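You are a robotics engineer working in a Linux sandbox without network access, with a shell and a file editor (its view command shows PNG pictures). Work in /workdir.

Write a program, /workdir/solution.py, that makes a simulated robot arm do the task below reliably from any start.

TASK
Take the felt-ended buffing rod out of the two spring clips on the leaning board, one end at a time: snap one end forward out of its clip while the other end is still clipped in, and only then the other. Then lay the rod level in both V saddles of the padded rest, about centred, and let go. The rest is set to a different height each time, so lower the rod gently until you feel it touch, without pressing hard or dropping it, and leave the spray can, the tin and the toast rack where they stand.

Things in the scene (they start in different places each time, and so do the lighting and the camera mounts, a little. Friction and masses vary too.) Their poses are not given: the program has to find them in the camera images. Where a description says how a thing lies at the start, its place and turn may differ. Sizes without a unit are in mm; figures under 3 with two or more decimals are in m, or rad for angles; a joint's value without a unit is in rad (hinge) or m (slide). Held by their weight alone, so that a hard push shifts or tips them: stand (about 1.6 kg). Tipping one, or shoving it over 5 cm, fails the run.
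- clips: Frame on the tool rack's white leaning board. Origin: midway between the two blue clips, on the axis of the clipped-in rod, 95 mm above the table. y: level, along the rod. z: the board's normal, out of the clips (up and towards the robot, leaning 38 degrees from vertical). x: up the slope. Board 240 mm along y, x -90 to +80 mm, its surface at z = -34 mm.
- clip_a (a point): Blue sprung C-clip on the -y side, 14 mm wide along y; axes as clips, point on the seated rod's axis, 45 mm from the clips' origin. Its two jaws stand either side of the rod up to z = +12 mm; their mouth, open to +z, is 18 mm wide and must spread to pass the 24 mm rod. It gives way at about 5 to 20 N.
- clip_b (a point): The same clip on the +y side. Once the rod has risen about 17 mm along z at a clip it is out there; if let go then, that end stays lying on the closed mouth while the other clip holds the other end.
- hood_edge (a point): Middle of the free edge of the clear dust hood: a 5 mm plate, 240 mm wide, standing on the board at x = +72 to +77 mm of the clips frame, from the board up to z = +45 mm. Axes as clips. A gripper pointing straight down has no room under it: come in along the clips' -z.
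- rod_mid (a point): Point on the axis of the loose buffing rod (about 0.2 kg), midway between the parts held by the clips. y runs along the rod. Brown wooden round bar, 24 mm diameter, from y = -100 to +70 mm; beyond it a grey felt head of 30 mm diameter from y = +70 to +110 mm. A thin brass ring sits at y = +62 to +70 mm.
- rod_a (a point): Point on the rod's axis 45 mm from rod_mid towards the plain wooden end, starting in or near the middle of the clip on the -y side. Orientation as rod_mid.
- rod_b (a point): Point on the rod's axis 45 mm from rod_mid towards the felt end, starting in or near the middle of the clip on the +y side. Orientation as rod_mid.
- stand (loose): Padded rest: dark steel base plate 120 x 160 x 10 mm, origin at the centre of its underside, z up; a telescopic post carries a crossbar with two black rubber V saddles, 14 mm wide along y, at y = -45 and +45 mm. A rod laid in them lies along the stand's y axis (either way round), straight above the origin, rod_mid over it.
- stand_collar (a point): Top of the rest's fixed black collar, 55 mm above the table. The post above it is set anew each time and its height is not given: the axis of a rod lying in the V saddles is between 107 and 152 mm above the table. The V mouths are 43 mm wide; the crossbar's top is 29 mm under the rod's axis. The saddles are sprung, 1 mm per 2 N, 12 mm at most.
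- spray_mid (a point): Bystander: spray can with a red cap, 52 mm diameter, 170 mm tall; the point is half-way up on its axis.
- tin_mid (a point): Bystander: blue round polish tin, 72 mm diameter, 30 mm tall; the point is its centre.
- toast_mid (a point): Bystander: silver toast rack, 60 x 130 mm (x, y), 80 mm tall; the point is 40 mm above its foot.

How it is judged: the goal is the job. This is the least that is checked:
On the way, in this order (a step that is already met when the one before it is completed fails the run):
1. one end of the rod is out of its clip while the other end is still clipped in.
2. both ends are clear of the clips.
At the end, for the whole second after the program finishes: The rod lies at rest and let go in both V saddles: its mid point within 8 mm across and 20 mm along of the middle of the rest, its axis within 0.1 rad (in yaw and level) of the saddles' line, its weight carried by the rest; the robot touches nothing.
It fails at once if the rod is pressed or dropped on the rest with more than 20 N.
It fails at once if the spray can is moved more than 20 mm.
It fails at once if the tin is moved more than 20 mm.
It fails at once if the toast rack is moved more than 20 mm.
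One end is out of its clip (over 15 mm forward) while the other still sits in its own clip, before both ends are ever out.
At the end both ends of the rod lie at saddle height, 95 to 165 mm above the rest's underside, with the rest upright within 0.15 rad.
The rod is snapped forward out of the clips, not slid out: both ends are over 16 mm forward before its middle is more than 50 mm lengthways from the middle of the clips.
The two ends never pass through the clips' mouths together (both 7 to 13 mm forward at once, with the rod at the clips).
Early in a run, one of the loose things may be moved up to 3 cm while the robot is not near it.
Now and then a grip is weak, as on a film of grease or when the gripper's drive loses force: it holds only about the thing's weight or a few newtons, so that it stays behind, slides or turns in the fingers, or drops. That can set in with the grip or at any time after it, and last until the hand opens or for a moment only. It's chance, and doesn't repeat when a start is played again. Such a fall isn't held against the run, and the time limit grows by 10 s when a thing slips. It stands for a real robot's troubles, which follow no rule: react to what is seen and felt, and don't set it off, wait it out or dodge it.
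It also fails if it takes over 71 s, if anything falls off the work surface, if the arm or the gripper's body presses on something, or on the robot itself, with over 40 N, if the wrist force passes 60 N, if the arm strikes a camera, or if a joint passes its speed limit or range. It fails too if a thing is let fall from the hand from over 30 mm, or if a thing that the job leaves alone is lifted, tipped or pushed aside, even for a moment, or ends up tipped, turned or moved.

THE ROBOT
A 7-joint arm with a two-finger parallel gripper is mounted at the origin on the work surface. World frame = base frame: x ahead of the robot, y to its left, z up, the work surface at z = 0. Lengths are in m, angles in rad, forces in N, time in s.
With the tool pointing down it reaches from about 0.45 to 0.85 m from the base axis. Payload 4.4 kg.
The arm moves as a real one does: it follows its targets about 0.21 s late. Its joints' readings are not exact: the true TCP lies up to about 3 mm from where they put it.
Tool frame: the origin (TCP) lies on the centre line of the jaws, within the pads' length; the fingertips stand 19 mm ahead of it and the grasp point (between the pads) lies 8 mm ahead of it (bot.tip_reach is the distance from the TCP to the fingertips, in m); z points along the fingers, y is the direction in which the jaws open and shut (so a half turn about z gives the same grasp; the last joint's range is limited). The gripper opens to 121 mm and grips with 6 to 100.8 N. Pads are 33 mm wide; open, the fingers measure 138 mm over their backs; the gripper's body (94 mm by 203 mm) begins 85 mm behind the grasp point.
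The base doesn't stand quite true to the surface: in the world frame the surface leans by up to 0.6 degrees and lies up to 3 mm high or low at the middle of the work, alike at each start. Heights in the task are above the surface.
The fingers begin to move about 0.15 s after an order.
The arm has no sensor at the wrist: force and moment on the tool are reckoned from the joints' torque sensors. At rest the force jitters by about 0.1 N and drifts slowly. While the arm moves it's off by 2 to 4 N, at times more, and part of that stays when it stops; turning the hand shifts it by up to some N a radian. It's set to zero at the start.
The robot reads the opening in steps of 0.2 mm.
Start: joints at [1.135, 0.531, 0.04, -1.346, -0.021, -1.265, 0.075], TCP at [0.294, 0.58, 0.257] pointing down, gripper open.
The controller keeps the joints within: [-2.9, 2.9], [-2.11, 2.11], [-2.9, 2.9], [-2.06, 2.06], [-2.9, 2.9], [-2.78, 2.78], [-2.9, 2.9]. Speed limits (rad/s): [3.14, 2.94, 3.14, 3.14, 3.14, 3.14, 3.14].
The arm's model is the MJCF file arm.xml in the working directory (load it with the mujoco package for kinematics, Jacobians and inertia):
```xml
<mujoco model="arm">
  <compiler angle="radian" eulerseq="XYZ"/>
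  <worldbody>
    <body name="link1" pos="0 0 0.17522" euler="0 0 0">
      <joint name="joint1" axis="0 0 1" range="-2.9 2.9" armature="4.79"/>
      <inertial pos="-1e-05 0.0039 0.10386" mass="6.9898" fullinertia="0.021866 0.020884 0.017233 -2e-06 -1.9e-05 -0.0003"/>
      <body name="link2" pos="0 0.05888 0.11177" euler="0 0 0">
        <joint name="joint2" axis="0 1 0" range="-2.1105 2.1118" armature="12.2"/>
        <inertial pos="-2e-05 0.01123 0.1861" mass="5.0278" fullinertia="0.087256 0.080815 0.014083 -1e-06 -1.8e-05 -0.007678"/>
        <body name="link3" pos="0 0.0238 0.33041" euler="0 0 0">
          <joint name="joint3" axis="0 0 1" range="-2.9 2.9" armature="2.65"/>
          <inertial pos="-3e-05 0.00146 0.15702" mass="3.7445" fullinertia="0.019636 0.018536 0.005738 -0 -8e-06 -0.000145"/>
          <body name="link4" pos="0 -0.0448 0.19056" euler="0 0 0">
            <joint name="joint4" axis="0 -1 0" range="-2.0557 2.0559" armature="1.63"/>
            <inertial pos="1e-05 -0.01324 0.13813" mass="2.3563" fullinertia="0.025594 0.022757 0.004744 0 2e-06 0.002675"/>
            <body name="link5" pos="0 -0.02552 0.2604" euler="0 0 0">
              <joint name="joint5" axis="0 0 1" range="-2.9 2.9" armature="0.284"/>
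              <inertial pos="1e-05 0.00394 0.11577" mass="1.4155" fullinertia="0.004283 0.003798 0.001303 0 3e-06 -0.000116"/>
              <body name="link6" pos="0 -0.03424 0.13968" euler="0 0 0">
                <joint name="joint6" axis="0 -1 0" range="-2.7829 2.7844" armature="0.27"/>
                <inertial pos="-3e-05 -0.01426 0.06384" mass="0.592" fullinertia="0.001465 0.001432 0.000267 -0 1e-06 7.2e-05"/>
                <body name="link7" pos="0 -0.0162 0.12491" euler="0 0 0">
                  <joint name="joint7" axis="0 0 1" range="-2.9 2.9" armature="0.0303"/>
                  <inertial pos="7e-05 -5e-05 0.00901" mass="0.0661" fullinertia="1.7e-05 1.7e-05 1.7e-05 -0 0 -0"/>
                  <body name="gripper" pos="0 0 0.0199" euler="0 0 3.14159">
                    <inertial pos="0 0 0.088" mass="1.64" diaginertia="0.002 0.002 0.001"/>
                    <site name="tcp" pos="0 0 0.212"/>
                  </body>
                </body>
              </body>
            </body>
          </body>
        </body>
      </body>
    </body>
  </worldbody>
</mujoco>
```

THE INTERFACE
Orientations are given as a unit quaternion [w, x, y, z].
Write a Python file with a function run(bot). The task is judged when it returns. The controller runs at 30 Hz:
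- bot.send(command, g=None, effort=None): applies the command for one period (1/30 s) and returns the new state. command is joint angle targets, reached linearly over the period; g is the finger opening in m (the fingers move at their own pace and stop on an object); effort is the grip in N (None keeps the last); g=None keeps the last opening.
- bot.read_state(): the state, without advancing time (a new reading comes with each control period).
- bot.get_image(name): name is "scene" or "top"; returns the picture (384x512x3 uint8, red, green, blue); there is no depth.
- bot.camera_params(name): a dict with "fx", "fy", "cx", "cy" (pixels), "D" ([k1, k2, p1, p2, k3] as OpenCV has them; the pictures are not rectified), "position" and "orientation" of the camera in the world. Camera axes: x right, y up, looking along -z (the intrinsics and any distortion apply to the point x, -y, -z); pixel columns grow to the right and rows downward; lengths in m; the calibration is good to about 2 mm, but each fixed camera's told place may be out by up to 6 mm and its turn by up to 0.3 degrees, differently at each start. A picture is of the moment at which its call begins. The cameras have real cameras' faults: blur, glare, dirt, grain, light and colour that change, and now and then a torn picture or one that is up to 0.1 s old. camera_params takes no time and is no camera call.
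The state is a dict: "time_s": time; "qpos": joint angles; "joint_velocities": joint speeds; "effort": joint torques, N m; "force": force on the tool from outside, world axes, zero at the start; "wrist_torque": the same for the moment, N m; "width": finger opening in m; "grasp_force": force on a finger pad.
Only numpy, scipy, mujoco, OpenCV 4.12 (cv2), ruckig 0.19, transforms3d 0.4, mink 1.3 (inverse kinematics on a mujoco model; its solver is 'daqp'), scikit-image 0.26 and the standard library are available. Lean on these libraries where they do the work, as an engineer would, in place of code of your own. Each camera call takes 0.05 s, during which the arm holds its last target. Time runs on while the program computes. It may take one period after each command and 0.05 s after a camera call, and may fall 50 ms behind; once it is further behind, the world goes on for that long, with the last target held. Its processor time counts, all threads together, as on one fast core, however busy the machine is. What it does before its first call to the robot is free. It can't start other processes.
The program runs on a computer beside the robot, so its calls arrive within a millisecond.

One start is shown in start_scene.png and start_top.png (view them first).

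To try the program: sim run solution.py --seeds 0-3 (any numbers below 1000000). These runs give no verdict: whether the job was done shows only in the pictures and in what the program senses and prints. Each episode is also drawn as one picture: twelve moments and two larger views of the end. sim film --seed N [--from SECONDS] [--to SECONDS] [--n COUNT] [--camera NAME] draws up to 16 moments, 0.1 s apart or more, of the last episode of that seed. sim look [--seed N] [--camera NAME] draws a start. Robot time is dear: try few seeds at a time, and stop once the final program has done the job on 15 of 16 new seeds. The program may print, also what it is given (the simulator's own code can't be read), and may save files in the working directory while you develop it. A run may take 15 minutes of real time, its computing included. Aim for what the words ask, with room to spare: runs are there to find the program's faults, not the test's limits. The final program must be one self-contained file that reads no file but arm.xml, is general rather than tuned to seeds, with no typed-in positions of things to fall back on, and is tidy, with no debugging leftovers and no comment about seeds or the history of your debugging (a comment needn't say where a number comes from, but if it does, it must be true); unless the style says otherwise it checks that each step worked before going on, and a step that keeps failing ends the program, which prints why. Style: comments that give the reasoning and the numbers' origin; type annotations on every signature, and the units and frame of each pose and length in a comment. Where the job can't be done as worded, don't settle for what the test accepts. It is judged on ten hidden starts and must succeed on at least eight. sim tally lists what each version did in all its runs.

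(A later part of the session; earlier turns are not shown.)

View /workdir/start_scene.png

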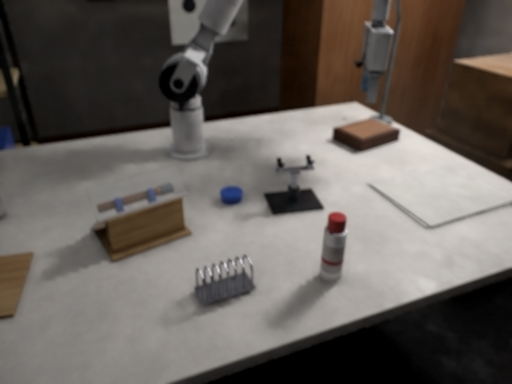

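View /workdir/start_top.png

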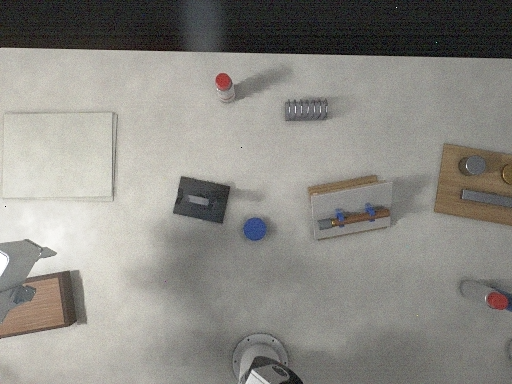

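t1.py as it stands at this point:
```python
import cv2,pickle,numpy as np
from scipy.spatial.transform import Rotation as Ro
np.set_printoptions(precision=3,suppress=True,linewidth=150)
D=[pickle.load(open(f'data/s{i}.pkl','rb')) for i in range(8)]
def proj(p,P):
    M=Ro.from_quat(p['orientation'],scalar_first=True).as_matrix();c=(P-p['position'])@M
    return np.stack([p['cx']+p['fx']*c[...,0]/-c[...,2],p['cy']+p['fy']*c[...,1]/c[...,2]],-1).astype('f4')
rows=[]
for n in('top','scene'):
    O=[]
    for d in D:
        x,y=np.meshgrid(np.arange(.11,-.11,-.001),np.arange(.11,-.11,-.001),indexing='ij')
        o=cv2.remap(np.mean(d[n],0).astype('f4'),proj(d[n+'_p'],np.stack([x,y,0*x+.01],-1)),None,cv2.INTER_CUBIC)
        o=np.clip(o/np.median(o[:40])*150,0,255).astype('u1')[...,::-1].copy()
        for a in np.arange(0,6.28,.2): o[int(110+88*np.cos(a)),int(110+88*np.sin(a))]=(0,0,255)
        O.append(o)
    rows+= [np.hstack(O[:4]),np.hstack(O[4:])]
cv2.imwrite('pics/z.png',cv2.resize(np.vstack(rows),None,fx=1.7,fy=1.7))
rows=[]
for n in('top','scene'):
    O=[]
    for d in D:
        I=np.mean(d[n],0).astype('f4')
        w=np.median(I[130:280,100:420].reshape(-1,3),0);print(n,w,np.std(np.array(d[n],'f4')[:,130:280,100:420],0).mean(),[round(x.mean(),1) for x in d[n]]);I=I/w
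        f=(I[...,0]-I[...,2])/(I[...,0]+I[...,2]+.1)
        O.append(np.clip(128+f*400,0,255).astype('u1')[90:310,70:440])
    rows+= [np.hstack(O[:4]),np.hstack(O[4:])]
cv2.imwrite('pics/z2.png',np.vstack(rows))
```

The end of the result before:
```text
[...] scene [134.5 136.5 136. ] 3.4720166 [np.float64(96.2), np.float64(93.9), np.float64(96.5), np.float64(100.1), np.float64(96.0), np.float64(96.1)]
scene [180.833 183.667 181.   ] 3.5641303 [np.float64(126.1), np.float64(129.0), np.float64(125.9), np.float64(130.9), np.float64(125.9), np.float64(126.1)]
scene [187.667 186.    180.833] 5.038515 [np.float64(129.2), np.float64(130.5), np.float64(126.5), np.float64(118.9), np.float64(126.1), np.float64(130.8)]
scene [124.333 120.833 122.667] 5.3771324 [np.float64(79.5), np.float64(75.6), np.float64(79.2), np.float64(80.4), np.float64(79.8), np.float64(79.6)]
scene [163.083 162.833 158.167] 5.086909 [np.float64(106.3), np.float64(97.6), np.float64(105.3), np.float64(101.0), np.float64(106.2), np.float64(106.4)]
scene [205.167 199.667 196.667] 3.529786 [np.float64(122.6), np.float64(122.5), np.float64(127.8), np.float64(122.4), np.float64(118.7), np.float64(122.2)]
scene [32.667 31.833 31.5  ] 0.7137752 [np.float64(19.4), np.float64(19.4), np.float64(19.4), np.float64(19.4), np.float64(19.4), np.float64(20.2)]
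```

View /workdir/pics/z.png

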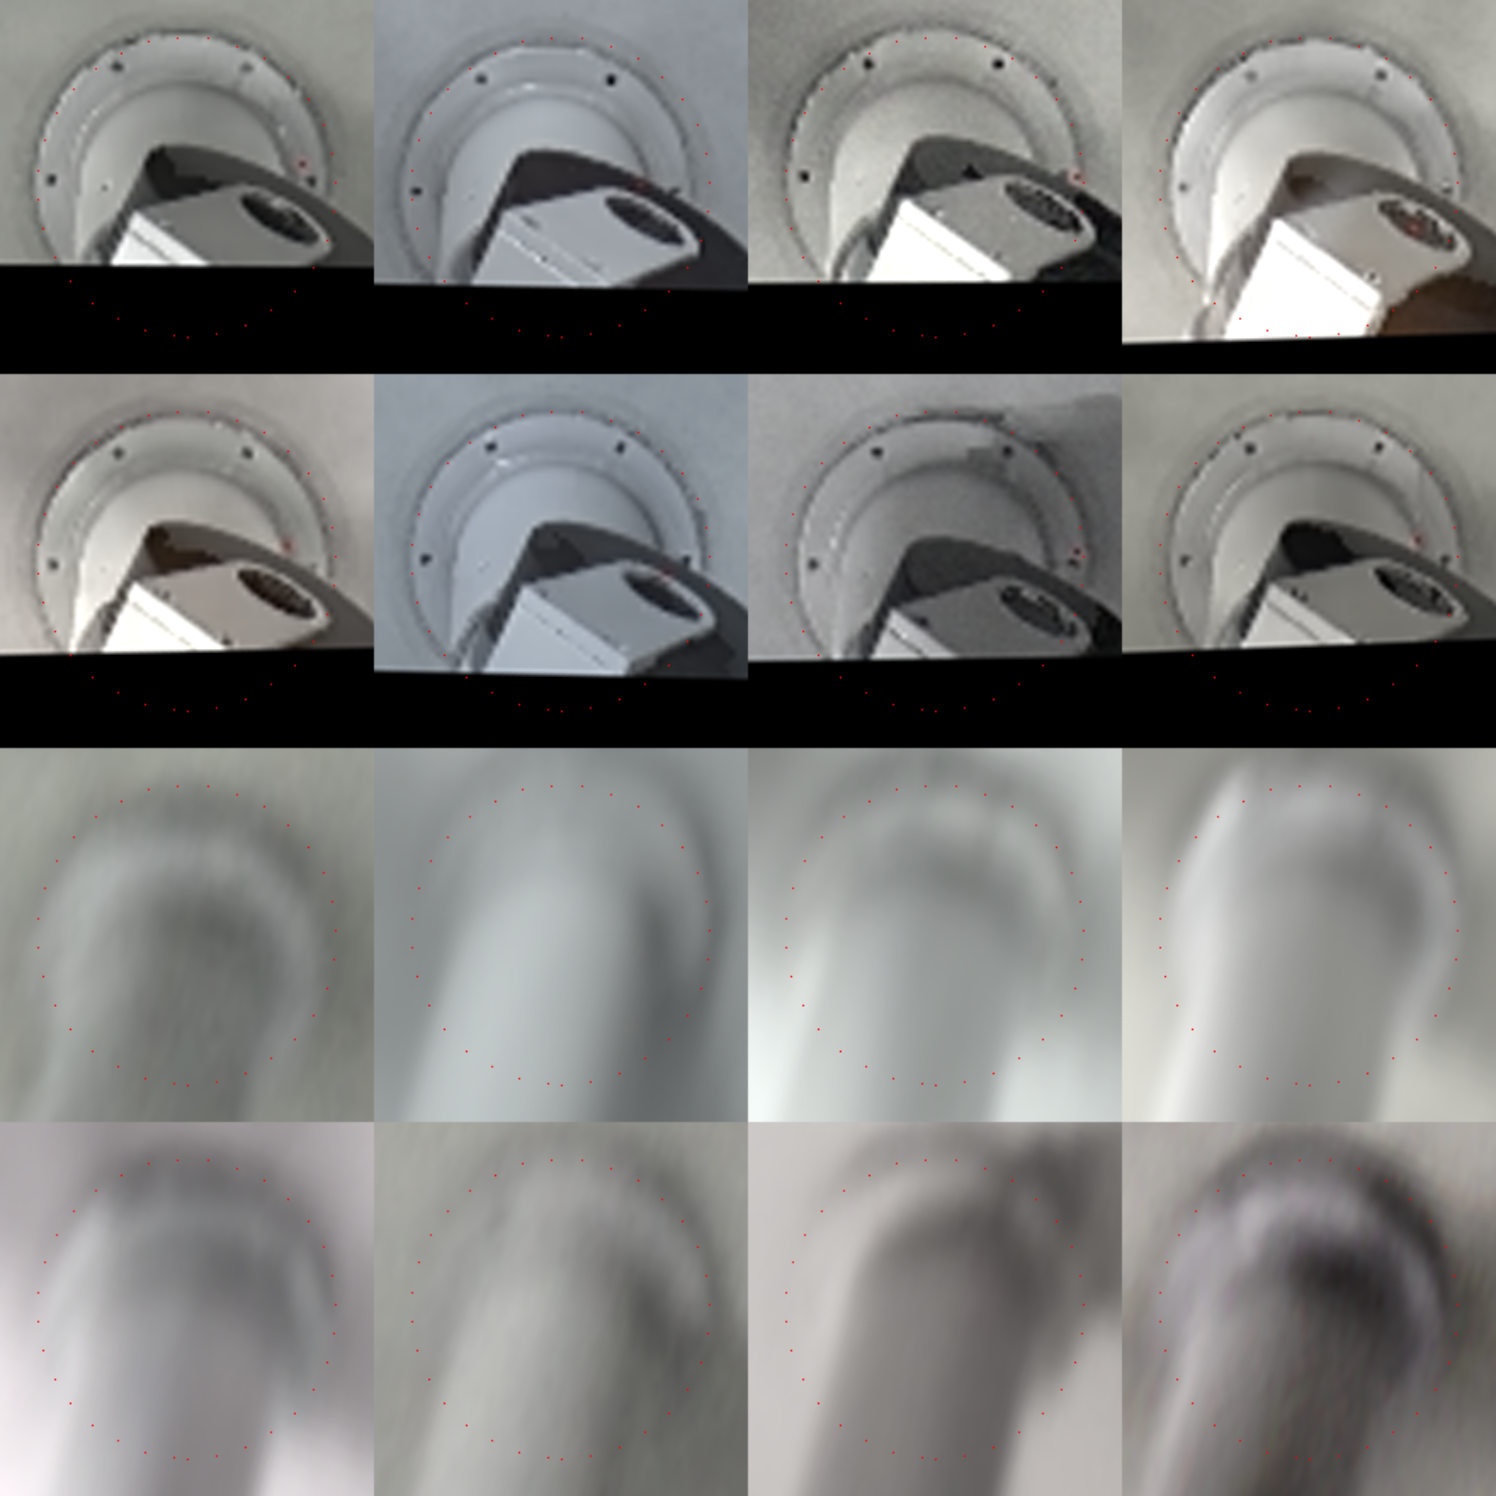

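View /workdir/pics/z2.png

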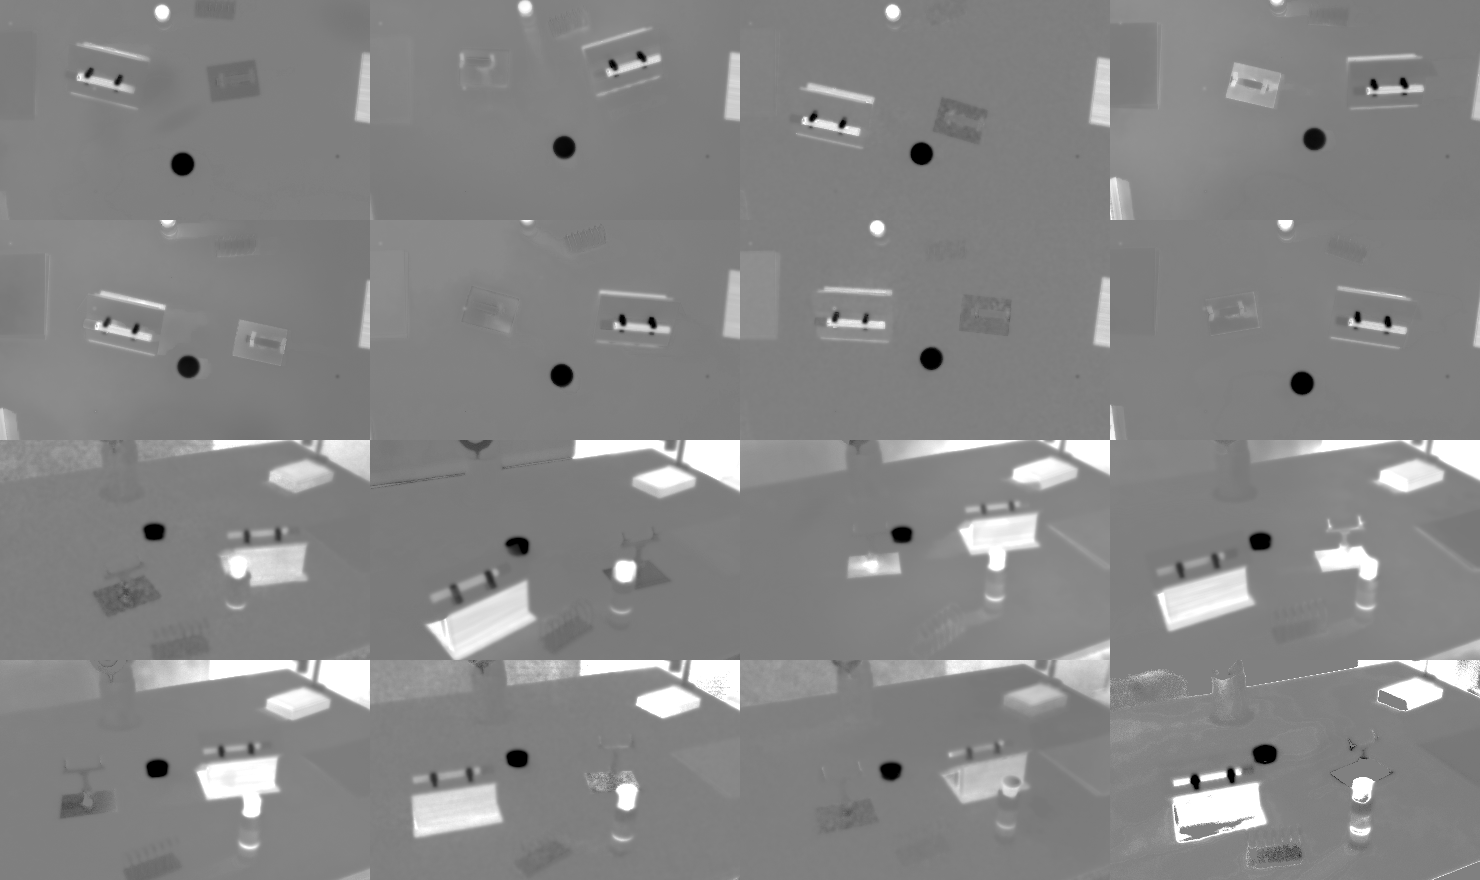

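```bash
cd /workdir; cat > p1.py <<'E'
"""Unclip the buffing rod one end at a time and lay it in the saddles of the rest.

The program repeats one round until the cameras show the rod lying in the rest:
look, take the rod from wherever it is, carry it over, lower it by feel, let go.
A slip or any other failed check ends the round, and the next starts with a new look.

Units are m, rad, N and s. A Pose is a 4x4 matrix, in the world frame unless a comment
names another. The frames used, besides the task's clips and stand frames:
  rod:  origin at rod_mid, y along the rod towards the felt (its roll means nothing).
  hand: origin between the pads where the rod's axis is held, x the way the jaws
        open, y along a held rod, z back towards the wrist.
"""
from collections.abc import Callable, Sequence
from dataclasses import dataclass
from itertools import combinations, product

import cv2
import mink
import mujoco
import numpy as np
from numpy.typing import ArrayLike
from ruckig import InputParameter, Ruckig, Trajectory
from scipy.interpolate import make_interp_spline
from scipy.optimize import differential_evolution, least_squares
from scipy.spatial.transform import Rotation
from typing import Any

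cv2.setNumThreads(1)  # all threads' time is charged, so more of them gain nothing

Array = np.ndarray
Pose = np.ndarray
Box = tuple[Sequence[float], Sequence[float]]  # lowest and highest corner, m

# Sizes from the task description, m and rad.
ROD_RADIUS = 0.012
WOOD_SPAN = (-0.100, 0.070)  # rod y: the wood and the brass ring, both warm in colour
FELT_END = 0.110  # rod y
CLIP_Y = 0.045  # clips y of either clip, and stand y of either saddle
CLIPS_HEIGHT = 0.095  # above the table
BOARD_LEAN = np.radians(38)
SEAT_HEIGHTS = (0.107, 0.152)  # above the table: range of the rod's axis in the saddles
PLATE = ((-0.060, -0.080, 0.0), (0.060, 0.080, 0.010))  # stand frame

# The rod's axis is held this far behind the fingertips, m: the pads then cover the whole
# rod, and the tips stay well short of the board (34 mm) and the crossbar (29 mm).
GRIP_DEPTH = 0.014
# Hand frame. The body starts 85 mm behind the grasp point, which is 11 mm behind the tips.
HAND_BODY = ((-0.102, -0.047, 0.096 - GRIP_DEPTH), (0.102, 0.047, 0.200))
FINGER_THICKNESS = 0.0085  # (138 mm over the backs - 121 mm opening) / 2
PAD_HALF_WIDTH = 0.0165


class StepFailed(Exception):
    """A step's check showed that it did not work."""


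# ------------------------------------------------------------------------------ geometry

def pose(position: ArrayLike = (0, 0, 0), rotvec: ArrayLike = (0, 0, 0)) -> Pose:
    """Pose, or stack of poses, from positions (m) and rotation vectors (rad)."""
    position, rotvec = np.broadcast_arrays(np.asarray(position, float), np.asarray(rotvec, float))
    result = np.zeros(position.shape[:-1] + (4, 4))
    result[..., :3, :3] = Rotation.from_rotvec(rotvec.copy()).as_matrix()
    result[..., :3, 3] = position
    result[..., 3, 3] = 1
    return result


def xyz(x: ArrayLike = 0.0, y: ArrayLike = 0.0, z: ArrayLike = 0.0) -> Array:
    """Vectors from broadcast components."""
    return np.stack(np.broadcast_arrays(x, y, z), axis=-1).astype(float)


def transform(frame: Pose, points: ArrayLike) -> Array:
    """Points (m) given in `frame`, expressed in that frame's parent."""
    return np.asarray(points) @ frame[:3, :3].T + frame[:3, 3]


def corners(box: Box) -> Array:
    """The eight corners (m) of a box, in the box's frame."""
    return np.array(list(product(*zip(*box))))


def rod_frame(mid: Array, direction: Array) -> Pose:
    """Rod frame with a level x axis, from rod_mid (world, m) and the way to the felt."""
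    yaw = np.arctan2(-direction[0], direction[1])
    slope = np.arctan2(direction[2], np.hypot(*direction[:2]))
    return pose(mid, xyz(z=yaw)) @ pose(rotvec=xyz(x=slope))


def rod_at_clips(slide: ArrayLike, rise_a: ArrayLike, rise_b: ArrayLike) -> Pose:
    """Rod in the clips frame: slid along y, and risen along z at clips a and b (all m)."""
    slope = (rise_b - rise_a) / (2 * CLIP_Y)
    return pose(xyz(y=slide, z=(rise_a + rise_b) / 2 + slope * slide), xyz(x=np.arctan(slope)))


# ---------------------------------------------------------------------------- perception

class Camera:
    """A fixed camera. Its told position (world, m) is corrected as the run learns better."""

    def __init__(self, bot: Any, name: str) -> None:
        told = bot.camera_params(name)
        self.bot, self.name = bot, name
        self.position = np.array(told["position"], float)
        self.axes = Rotation.from_quat(told["orientation"], scalar_first=True).as_matrix() * [1, -1, -1]
        self.focal = np.array([told["fx"], told["fy"]])
        self.centre = np.array([told["cx"], told["cy"]])
        self.matrix = np.array([[told["fx"], 0, told["cx"]], [0, told["fy"], told["cy"]], [0, 0, 1]])
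        self.distortion = np.array(told["D"], float)
        self.clutter: Array | bool = False  # pixels of other things with the rod's colour

    def project(self, points: Array) -> Array:
        """Pixels (column, row) of the undistorted picture for world points (m)."""
        local = (points - self.position) @ self.axes
        return (self.centre + self.focal * local[..., :2] / np.maximum(local[..., 2:], 0.05)).astype(np.float32)

    def unproject(self, pixel: Array, height: ArrayLike) -> Array:
        """World point (m) on a pixel's ray at each given world z (m)."""
        ray = self.axes @ np.append((pixel - self.centre) / self.focal, 1)
        return self.position + np.multiply.outer((height - self.position[2]) / ray[2], ray)

    def capture(self, arm_parts: Sequence[Array]) -> "View":
        """Take a picture. `arm_parts` are sets of world points (m) whose hulls hide things."""
        # The median of three frames drops a torn one and calms the grain. Each is first
        # divided by the colour of the table, which fills most of the picture's middle.
        frames = [self.bot.get_image(self.name) for _ in range(3)]
        a, b, c = (frame / np.median(frame[130:280:4, 100:420:4], axis=(0, 1)).clip(1).astype(np.float32)
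                   for frame in frames)
        image = np.maximum(np.minimum(a, b), np.minimum(np.maximum(a, b), c))
        if self.distortion.any():
            image = cv2.undistort(image, self.matrix, self.distortion)
        return View(self, image, arm_parts)


class View:
    """One white-balanced picture (the table is about 1) and the maps made from it."""

    def __init__(self, camera: Camera, image: Array, arm_parts: Sequence[Array]) -> None:
        self.camera, self.image = camera, image
        red, green, blue = cv2.split(image)
        self.brightness = (red + green + blue) / 3
        # Measured in the pictures: wood is 0.1 to 0.25, grey things 0, the clips under -0.1.
        self.warmth = (red - blue) / (red + blue + 1)
        self.arm = self.outline(arm_parts)
        clips = cv2.dilate((self.warmth < -0.08).astype(np.uint8), np.ones((3, 3))) > 0
        self.usable = (~(self.arm | clips | camera.clutter)).astype(np.float32)

    def outline(self, parts: Sequence[Array]) -> Array:
        """Mask of the pixels covered by the hulls of some sets of world points (m)."""
        mask = np.zeros(self.warmth.shape, np.uint8)
        for points in parts:
            cv2.fillConvexPoly(mask, cv2.convexHull(np.rint(self.camera.project(points)).astype(np.int32)), 1)
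        return mask > 0

    def sample(self, layer: Array, points: Array) -> Array:
        """A map's values at a two-dimensional array of world points (m)."""
        return cv2.remap(layer, self.camera.project(points), None, cv2.INTER_LINEAR,
                         borderMode=cv2.BORDER_REPLICATE)

    def blobs(self, mask: Array, height: float) -> list[tuple[float, Array]]:
        """Area (m^2) and centre (world, m) of each patch of a mask, taken to lie at world z `height`."""
        _, _, stats, centres = cv2.connectedComponentsWithStats(mask.astype(np.uint8))
        pixel_area = (self.camera.position[2] - height) ** 2 / self.camera.focal.prod()
        return [(count * pixel_area, self.camera.unproject(centre, height))
                for count, centre in zip(stats[1:, cv2.CC_STAT_AREA], centres[1:])]

    def rod_match(self, rods: Pose) -> Array:
        """For a stack of rod poses: correlation (up to 1) of the picture with a warm bar there."""
        # A 5 mm grid over the wood and a margin round it, edges softened by about a pixel.
        along, across = (grid.ravel() for grid in np.meshgrid(
            np.arange(WOOD_SPAN[0] - 0.0175, WOOD_SPAN[1] + 0.02, 0.005), np.linspace(-0.02, 0.02, 9)))
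        inside = np.minimum(ROD_RADIUS - abs(across), np.minimum(along - WOOD_SPAN[0], WOOD_SPAN[1] - along))
        model = np.clip(0.5 + inside / 0.008, 0, 1)
        mid, axis = rods[:, :3, 3], rods[:, :3, 1]
        side = np.cross(axis, mid - self.camera.position)
        side /= np.linalg.norm(side, axis=1, keepdims=True)
        points = xyz(1.0, along, across) @ np.stack([mid, axis, side], axis=1)
        weight, seen = self.sample(self.usable, points) + 1e-6, self.sample(self.warmth, points)
        total = weight.sum(1, keepdims=True)
        seen = seen - (weight * seen).sum(1, keepdims=True) / total
        model = model - (weight * model).sum(1, keepdims=True) / total
        # The added constants fade out a match that rests on faint colour or on few samples.
        spread = ((weight * seen ** 2).sum(1) + 0.03) * ((weight * model ** 2).sum(1) + 2)
        return (weight * seen * model).sum(1) / np.sqrt(spread)


def fit_rod(views: Sequence[View], place: Callable[..., Pose], bounds: Sequence[tuple[float, float]],
            guess: Sequence[float] | None = None) -> tuple[Array, Array]:
    """Arguments, within `bounds`, for which the rod pose `place` gives fits best, and each view's match."""
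    def cost(values: Array) -> Array:
        rods = place(*values)
        return -sum(view.rod_match(rods).clip(0) ** 2 for view in views)

    best = differential_evolution(cost, bounds, x0=guess, popsize=12, maxiter=60, tol=0.002, seed=0,
                                  recombination=0.9, polish=False, vectorized=True, updating="deferred").x
    return best, np.array([view.rod_match(place(*best)[None])[0] for view in views])


def scan_table(top: View, layer: Array, height: float,
               score: Callable[[Callable[..., Array]], Array]) -> tuple[Pose, float]:
    """Level pose at world z `height` (m), within the arm's reach, at which `score` is highest.

    `score` is handed mean(x, y, size_x, size_y): for all poses of one yaw at once, the mean
    of `layer` over a rectangle centred at x, y (m, in the frame being tried).
    """
    cell = 0.004  # m, a little over one pixel of the top camera
    steps = np.arange(-0.6, 0.6, cell)
    grid = xyz(steps[:, None], steps[None, :])
    best, best_score = np.eye(4), -np.inf
    for yaw in np.radians(np.arange(-90, 90, 5)):
        points = transform(pose((*top.camera.position[:2], height), xyz(z=yaw)), grid)
        plan = top.sample(layer, points)

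        def mean(x: float, y: float, size_x: float, size_y: float) -> Array:
            blurred = cv2.blur(plan, (round(size_y / cell) | 1, round(size_x / cell) | 1))
            return np.roll(blurred, (-round(x / cell), -round(y / cell)), axis=(0, 1))

        in_reach = (points[..., 0] > 0.1) & (points[..., 0] ** 2 + points[..., 1] ** 2 < 0.9 ** 2)
        scores = np.where(in_reach, score(mean), -np.inf)
        peak = np.unravel_index(scores.argmax(), scores.shape)
        if scores[peak] > best_score:
            best, best_score = pose(points[peak], xyz(z=yaw)), float(scores[peak])
    return best, best_score


def base_offset(top: View) -> Array:
    """Where the top camera sees the robot's base (world, m): the camera's own error."""
    # Measured in the pictures: the base flange has dark bolts on a 77 mm radius, and these four
    # face the camera. The told 6 mm and 0.3 degrees allow an error of 13 mm at this range.
    angles = np.radians([-90, -30, 30, 90])
    bolts = xyz(0.077 * np.cos(angles), 0.077 * np.sin(angles), 0.010)
    steps = np.arange(-0.013, 0.0131, 0.0005)
    shifts = xyz(steps[:, None], steps[None, :]).reshape(-1, 3)
    specks = np.clip(1 - top.brightness / (cv2.medianBlur(top.brightness, 5) + 0.01), 0, 0.3)
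    scores = np.sqrt(top.sample(cv2.GaussianBlur(specks, (0, 0), 0.8), shifts[:, None] + bolts)).mean(1)
    return shifts[scores.argmax()] if scores.max() > 0.18 else np.zeros(3)


def find_clips(top: View) -> Pose:
    """Clips frame, from a pair of small blue patches with the rod seated between their jaws."""
    jaws = [centre for area, centre in top.blobs(top.warmth < -0.1, CLIPS_HEIGHT) if 1.5e-4 < area < 12e-4]
    best, best_match = None, 0.6
    for a, b in combinations(jaws, 2):
        if abs(np.linalg.norm(b - a) - 2 * CLIP_Y) > 0.012:
            continue
        # The board faces the robot, which fixes the sign of y.
        between = rod_frame((a + b) / 2, (b - a) * np.sign(np.cross(a, b)[2]))
        (across, _, yaw), (match,) = fit_rod(
            [top], lambda x, y, turn: between @ pose(xyz(x), xyz(z=turn)) @ pose(xyz(y=y)),
            [(-0.03, 0.02), (-0.02, 0.02), (-0.15, 0.15)])
        if match > best_match:
            best, best_match = between @ pose(xyz(across), xyz(z=yaw)) @ pose(rotvec=xyz(y=-BOARD_LEAN)), match
    if best is None:
        raise StepFailed("the clips with the rod in them are not to be seen")
    return best


def find_stand(top: View) -> Pose:
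    """Stand frame, from the outline of its dark base plate."""
    half_x, half_y, thickness = PLATE[1]

    def weakest_edge(mean: Callable[..., Array]) -> Array:
        # Shadows and other dark things lack at least one of the four edges.
        edges = []
        for sign in (-1, 1):
            edges.append(mean(sign * (half_x + 0.008), 0, 0.008, 0.14) - mean(sign * (half_x - 0.008), 0, 0.008, 0.14))
            edges.append(mean(0, sign * (half_y + 0.008), 0.10, 0.008) - mean(0, sign * (half_y - 0.008), 0.10, 0.008))
        return np.min(edges, axis=0)

    rough, contrast = scan_table(top, np.log(top.brightness + 0.1), thickness / 2, weakest_edge)
    if contrast < 0.15:
        raise StepFailed("the rest is not to be seen")
    stand = rough @ pose(xyz(z=-thickness / 2))

    # Refine: find the steepest rise in brightness across the rim at many places and fit the rectangle.
    spread = np.linspace(-0.85, 0.85, 20)
    rim = np.vstack([xyz(sign * half_x, spread * half_y) for sign in (-1, 1)]
                    + [xyz(spread * half_x, sign * half_y) for sign in (-1, 1)])  # stand frame
    outward = np.repeat([(-1, 0, 0), (1, 0, 0), (0, -1, 0), (0, 1, 0)], len(spread), axis=0)
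    # A side that faces the camera is outlined by its foot, any other by its top edge.
    eye = transform(np.linalg.inv(stand), top.camera.position)
    rim[:, 2] = np.where(((eye - rim) * outward).sum(1) > 0, 0, thickness)
    offsets = np.linspace(-0.01, 0.01, 41)
    motion = np.column_stack([outward[:, :2], np.cross(rim, outward)[:, 2]])  # of the rim, per x, y and yaw
    for _ in range(2):
        profiles = top.sample(top.brightness, transform(stand, rim[:, None] + offsets[:, None] * outward[:, None]))
        rise = np.gradient(profiles, axis=1).clip(1e-4) ** 3
        gaps = rise @ offsets / rise.sum(1)
        x, y, yaw = least_squares(lambda step: motion @ step - gaps, np.zeros(3), loss="soft_l1", f_scale=5e-4).x
        stand = stand @ pose(xyz(x, y), xyz(z=yaw))
    return stand
E
cat > t2.py <<'E'
import pickle,time,sys,glob
from p1 import *
np.set_printoptions(precision=4,suppress=True,linewidth=170)
class B:
    def __init__(s,d):s.d=d;s.i=0
    def camera_params(s,n):return s.d[n+'_p']
    def get_image(s,n):s.i+=1;return s.d[n][s.i%6]
def crop(v,c,lines,w=50,h=36,k=4):
    c=np.rint(v.camera.project(c)).astype(int);I=np.clip(v.image[c[1]-h:c[1]+h,c[0]-w:c[0]+w,::-1]*160,0,255).astype('u1')
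    I=cv2.resize(I,None,fx=k,fy=k,interpolation=cv2.INTER_CUBIC)
    for l in lines: cv2.polylines(I,[np.rint((v.camera.project(l)-c+[w,h]+.5)*k-.5).astype('i4')],True,(0,255,0))
    return I
rows=[]
for i in range(8):
    b=B(pickle.load(open(f'data/s{i}.pkl','rb')));T,S=Camera(b,'top'),Camera(b,'scene')
    t=[time.process_time()];top=T.capture([]);sc=S.capture([]);t.append(time.process_time())
    o=base_offset(top);T.position-=o;t.append(time.process_time())
    c=find_clips(top);t.append(time.process_time());st=find_stand(top);t.append(time.process_time())
    v,m=fit_rod([top],lambda *a:c@rod_at_clips(*a),[(-.03,.03),(-.005,.05),(-.005,.05)]);rod=c@rod_at_clips(v[0],0,0)
    v2,m2=fit_rod([sc],lambda y,z:rod@pose(xyz(y=y,z=z)),[(-.02,.02)]*2)
    print(i,o,c[:3,3],st[:3,3],v,m,v2,m2,np.diff(t))
    W=xyz(y=np.array(WOOD_SPAN))
    rows.append(np.hstack([crop(top,c[:3,3],[transform(rod,W)]),crop(top,st[:3,3],[transform(st,corners(PLATE)[[1,3,7,5]])],36),crop(sc,c[:3,3],[transform(rod@pose(xyz(0,*v2)),W)])]))
cv2.imwrite('pics/z.png',np.hstack([np.vstack(rows[:4]),np.vstack(rows[4:])]))
E
OMP_NUM_THREADS=1 python t2.py
```

View /workdir/pics/z.png

```text
0 [0.004 0.004 0.   ] [0.5923 0.2475 0.095 ] [ 0.6012 -0.1522  0.    ] [ 0.0066 -0.0003  0.0001] [0.9137] [-0.001   0.0119] [0.6924] [0.0208 0.0023 0.0252 0.2521]
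1 [-0.002   0.0095  0.    ] [ 0.6358 -0.214   0.095 ] [ 0.6552  0.2418 -0.    ] [ 0.0011  0.0003 -0.0001] [0.9042] [-0.0001 -0.0054] [0.7859] [0.0273 0.0031 0.0449 0.367 ]
2 [0.006 0.002 0.   ] [0.4575 0.2974 0.095 ] [ 0.4768 -0.113   0.    ] [0.0027 0.0002 0.0009] [0.915] [-0.02    0.0038] [0.479] [0.0248 0.0033 0.0455 0.286 ]
3 [-0.0005 -0.003   0.    ] [ 0.5579 -0.2493  0.095 ] [0.5667 0.1701 0.    ] [-0.0027  0.      0.0003] [0.9001] [ 0.005  -0.0019] [0.683] [0.0156 0.0029 0.0292 0.2688]
4 [-0.0025  0.003   0.    ] [0.5088 0.2185 0.095 ] [ 0.4794 -0.2181  0.    ] [ 0.0053 -0.0009  0.0002] [0.8889] [-0.0001  0.0081] [0.6811] [0.019  0.0022 0.0346 0.2881]
5 [0.001  0.0035 0.    ] [ 0.5033 -0.2379  0.095 ] [0.5659 0.2121 0.    ] [ 0.0001  0.0002 -0.    ] [0.8832] [ 0.0028 -0.0004] [0.6927] [0.0218 0.0021 0.023  0.2212]
Traceback (most recent call last):
  File "/workdir/t2.py", line 18, in <module>
    c=find_clips(top);t.append(time.process_time());st=find_stand(top);t.append(time.process_time())
  File "/workdir/p1.py", line 255, in find_clips
    raise StepFailed("the clips with the rod in them are not to be seen")
p1.StepFailed: the clips with the rod in them are not to be seen
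```

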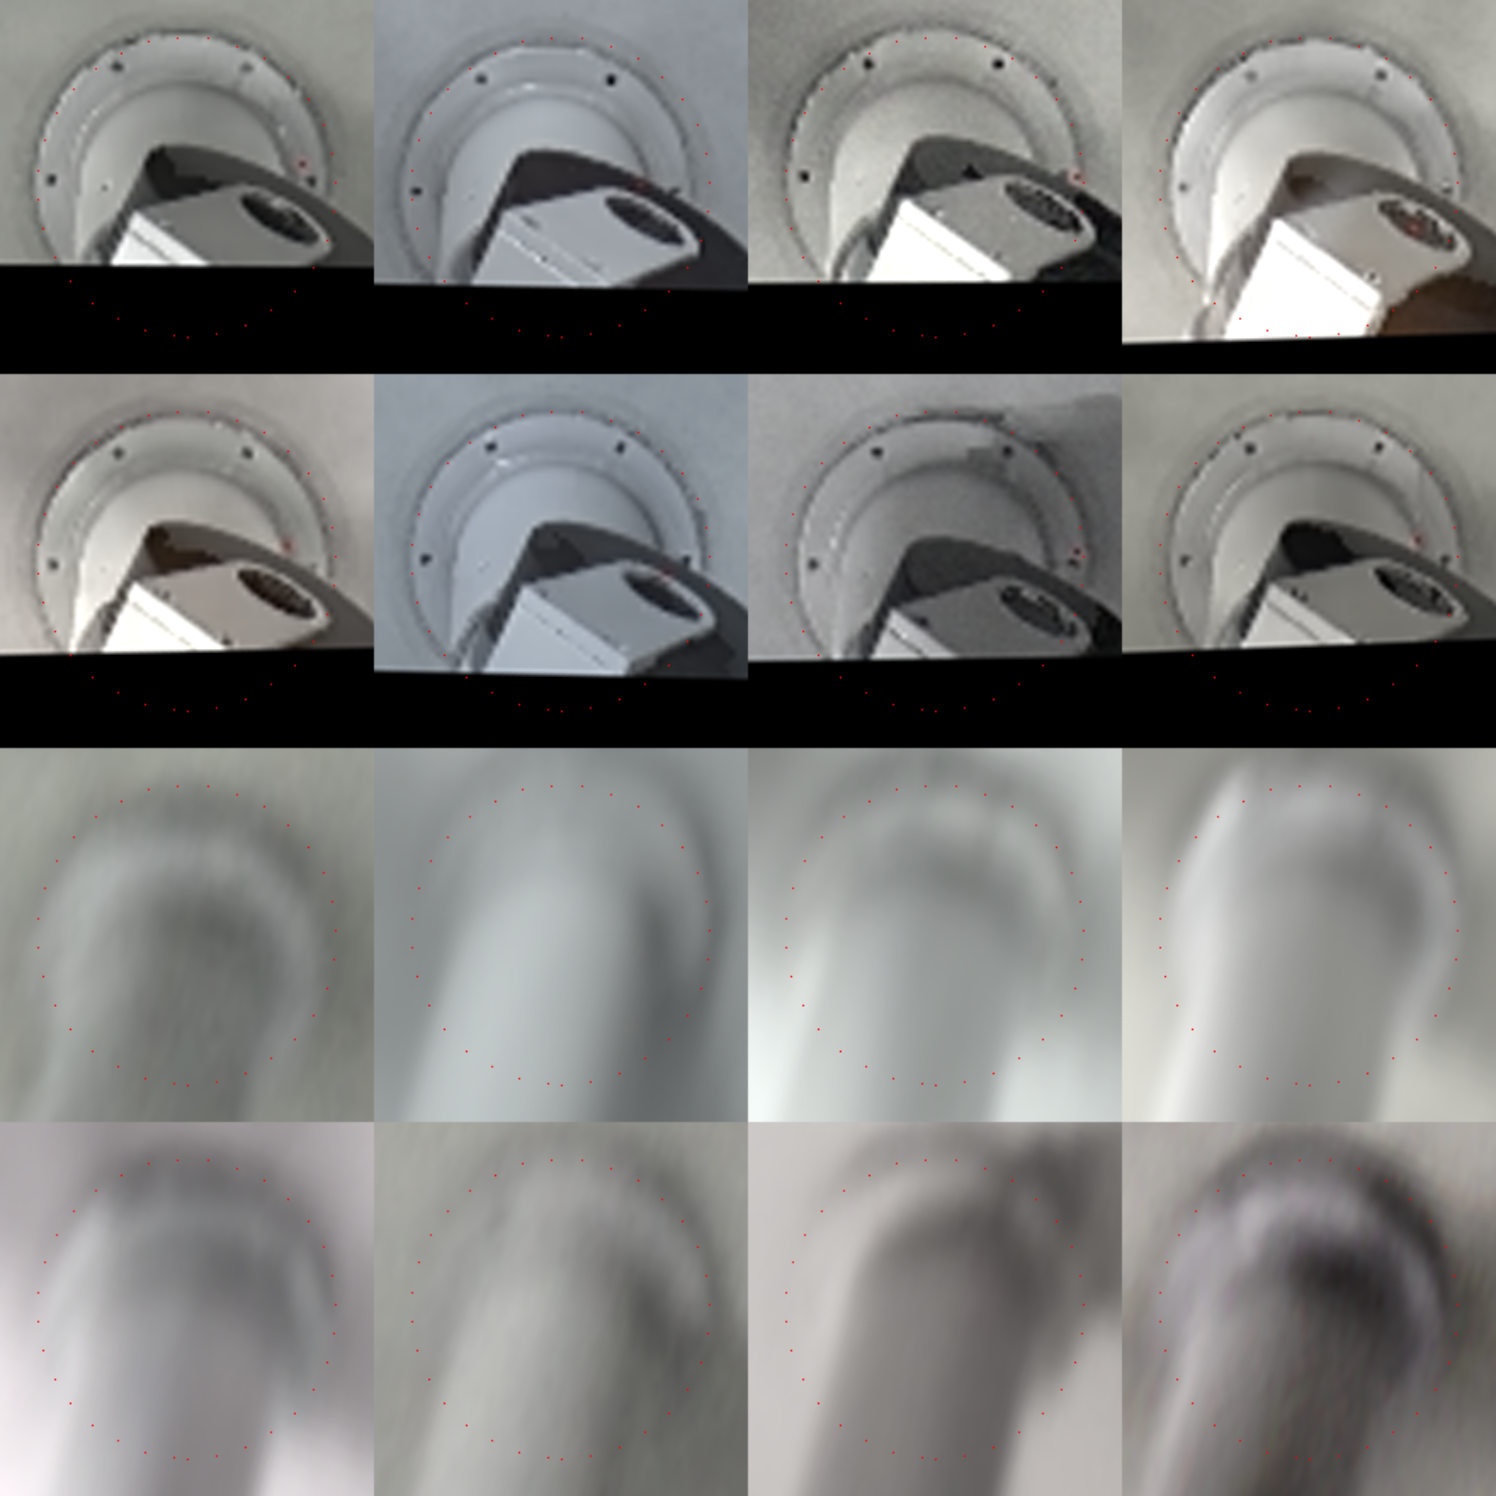

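```bash
cd /workdir; python - <<'E'
import re
s=open('p1.py').read()
s=s.replace('''        # Measured in the pictures: wood is 0.1 to 0.25, grey things 0, the clips under -0.1.
        self.warmth = (red - blue) / (red + blue + 1)
''','''        # Wood is warm, grey things are near 0. The added 1 mutes the tint of dark things.
        self.warmth = (red - blue) / (red + blue + 1)
        # Blue plastic is told by a ratio, which holds in shadow too.
        self.blue = cv2.blur((blue - red) / (blue + red + 0.2), (2, 2), anchor=(0, 0)) > 0.12
''').replace("cv2.blur((blue - red) / (blue + red + 0.2), (2, 2), anchor=(0, 0))","cv2.GaussianBlur((blue - red) / (blue + red + 0.2), (0, 0), 0.6)")
s=s.replace("(self.warmth < -0.08).astype","self.blue.astype").replace("top.warmth < -0.1,","top.blue,")
open('p1.py','w').write(s)
s=open('t2.py').read()
s=s.replace("    c=find_clips","    print([round(a*1e6) for a,c in top.blobs(top.blue,.095) if c[0]>.3])\n    c=find_clips")
s=s.replace("    v2,m2=","    sc.usable*=~(cv2.dilate((sc.warmth>.05).astype('u1'),np.ones((3,3)))>0)|sc.outline([transform(rod,corners(((-.015,-.125,-.015),(.015,.1,.015))))])\n    print([np.median(v.sample(v.warmth,transform(rod,xyz(y=np.linspace(-.03,.03,9)))[None])) for v in (top,sc)])\n    v2,m2=")
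open('t2.py','w').write(s)
E
OMP_NUM_THREADS=1 python t2.py
```

View /workdir/pics/z.png

```text
[79, 79, 402, 419, 3885]
[np.float32(0.1375346), np.float32(0.02394159)]
0 [0.004 0.004 0.   ] [0.5918 0.2476 0.095 ] [ 0.6012 -0.1522  0.    ] [ 0.0072 -0.0006 -0.0003] [0.9079] [-0.0017  0.0095] [0.6207] [0.0206 0.0021 0.0277 0.2557]
[9, 534, 525, 3656]
[np.float32(0.13328251), np.float32(0.059655223)]
1 [-0.002   0.0095  0.    ] [ 0.636  -0.2142  0.095 ] [ 0.6552  0.2418 -0.    ] [ 0.0012  0.0009 -0.0004] [0.9049] [-0.0005 -0.005 ] [0.7509] [0.0199 0.0022 0.027  0.2614]
[27, 82, 457, 420, 3890]
[np.float32(0.16482364), np.float32(0.08780993)]
2 [0.006 0.002 0.   ] [0.4579 0.2975 0.095 ] [ 0.4768 -0.113   0.    ] [0.0011 0.0005 0.0002] [0.919] [-0.02    0.0039] [0.498] [0.0192 0.0022 0.0296 0.2498]
[46, 82, 594, 576, 27, 3640]
[np.float32(0.11482071), np.float32(0.052174218)]
3 [-0.0005 -0.003   0.    ] [ 0.5578 -0.2493  0.095 ] [0.5667 0.1701 0.    ] [-0.003  -0.0001 -0.0008] [0.9001] [ 0.005  -0.0031] [0.6738] [0.0142 0.0021 0.0235 0.2306]
[82, 82, 273, 364, 3531]
[np.float32(0.14519177), np.float32(0.031840246)]
4 [-0.0025  0.003   0.    ] [0.5088 0.2183 0.095 ] [ 0.4794 -0.2181  0.    ] [ 0.0056 -0.0004  0.    ] [0.8888] [0.0045 0.0077] [0.658] [0.0171 0.0022 0.0267 0.2558]
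[9, 71, 544, 597, 3753]
[np.float32(0.118517905), np.float32(0.06542997)]
5 [0.001  0.0035 0.    ] [ 0.5031 -0.2376  0.095 ] [0.5659 0.2121 0.    ] [-0.0004  0.0001 -0.0005] [0.885] [ 0.0032 -0.0002] [0.6946] [0.029  0.0036 0.0469 0.3051]
[9, 18, 170, 9, 54, 349, 295, 3768]
[np.float32(0.12889527), np.float32(0.030274142)]
6 [-0.002  -0.0045  0.    ] [0.5312 0.2308 0.095 ] [ 0.5654 -0.1865 -0.    ] [-0.0037  0.0002 -0.0003] [0.9055] [-0.02    0.0025] [0.4342] [0.0137 0.002  0.0293 0.2279]
[44, 79, 511, 546, 3945]
[np.float32(0.11750009), np.float32(0.14935173)]
7 [ 0.0015 -0.0025  0.    ] [ 0.5249 -0.1962  0.095 ] [0.5544 0.2331 0.    ] [-0.0028  0.     -0.0003] [0.8982] [0.0075 0.0021] [0.8807] [0.0135 0.0021 0.0256 0.2352]
```

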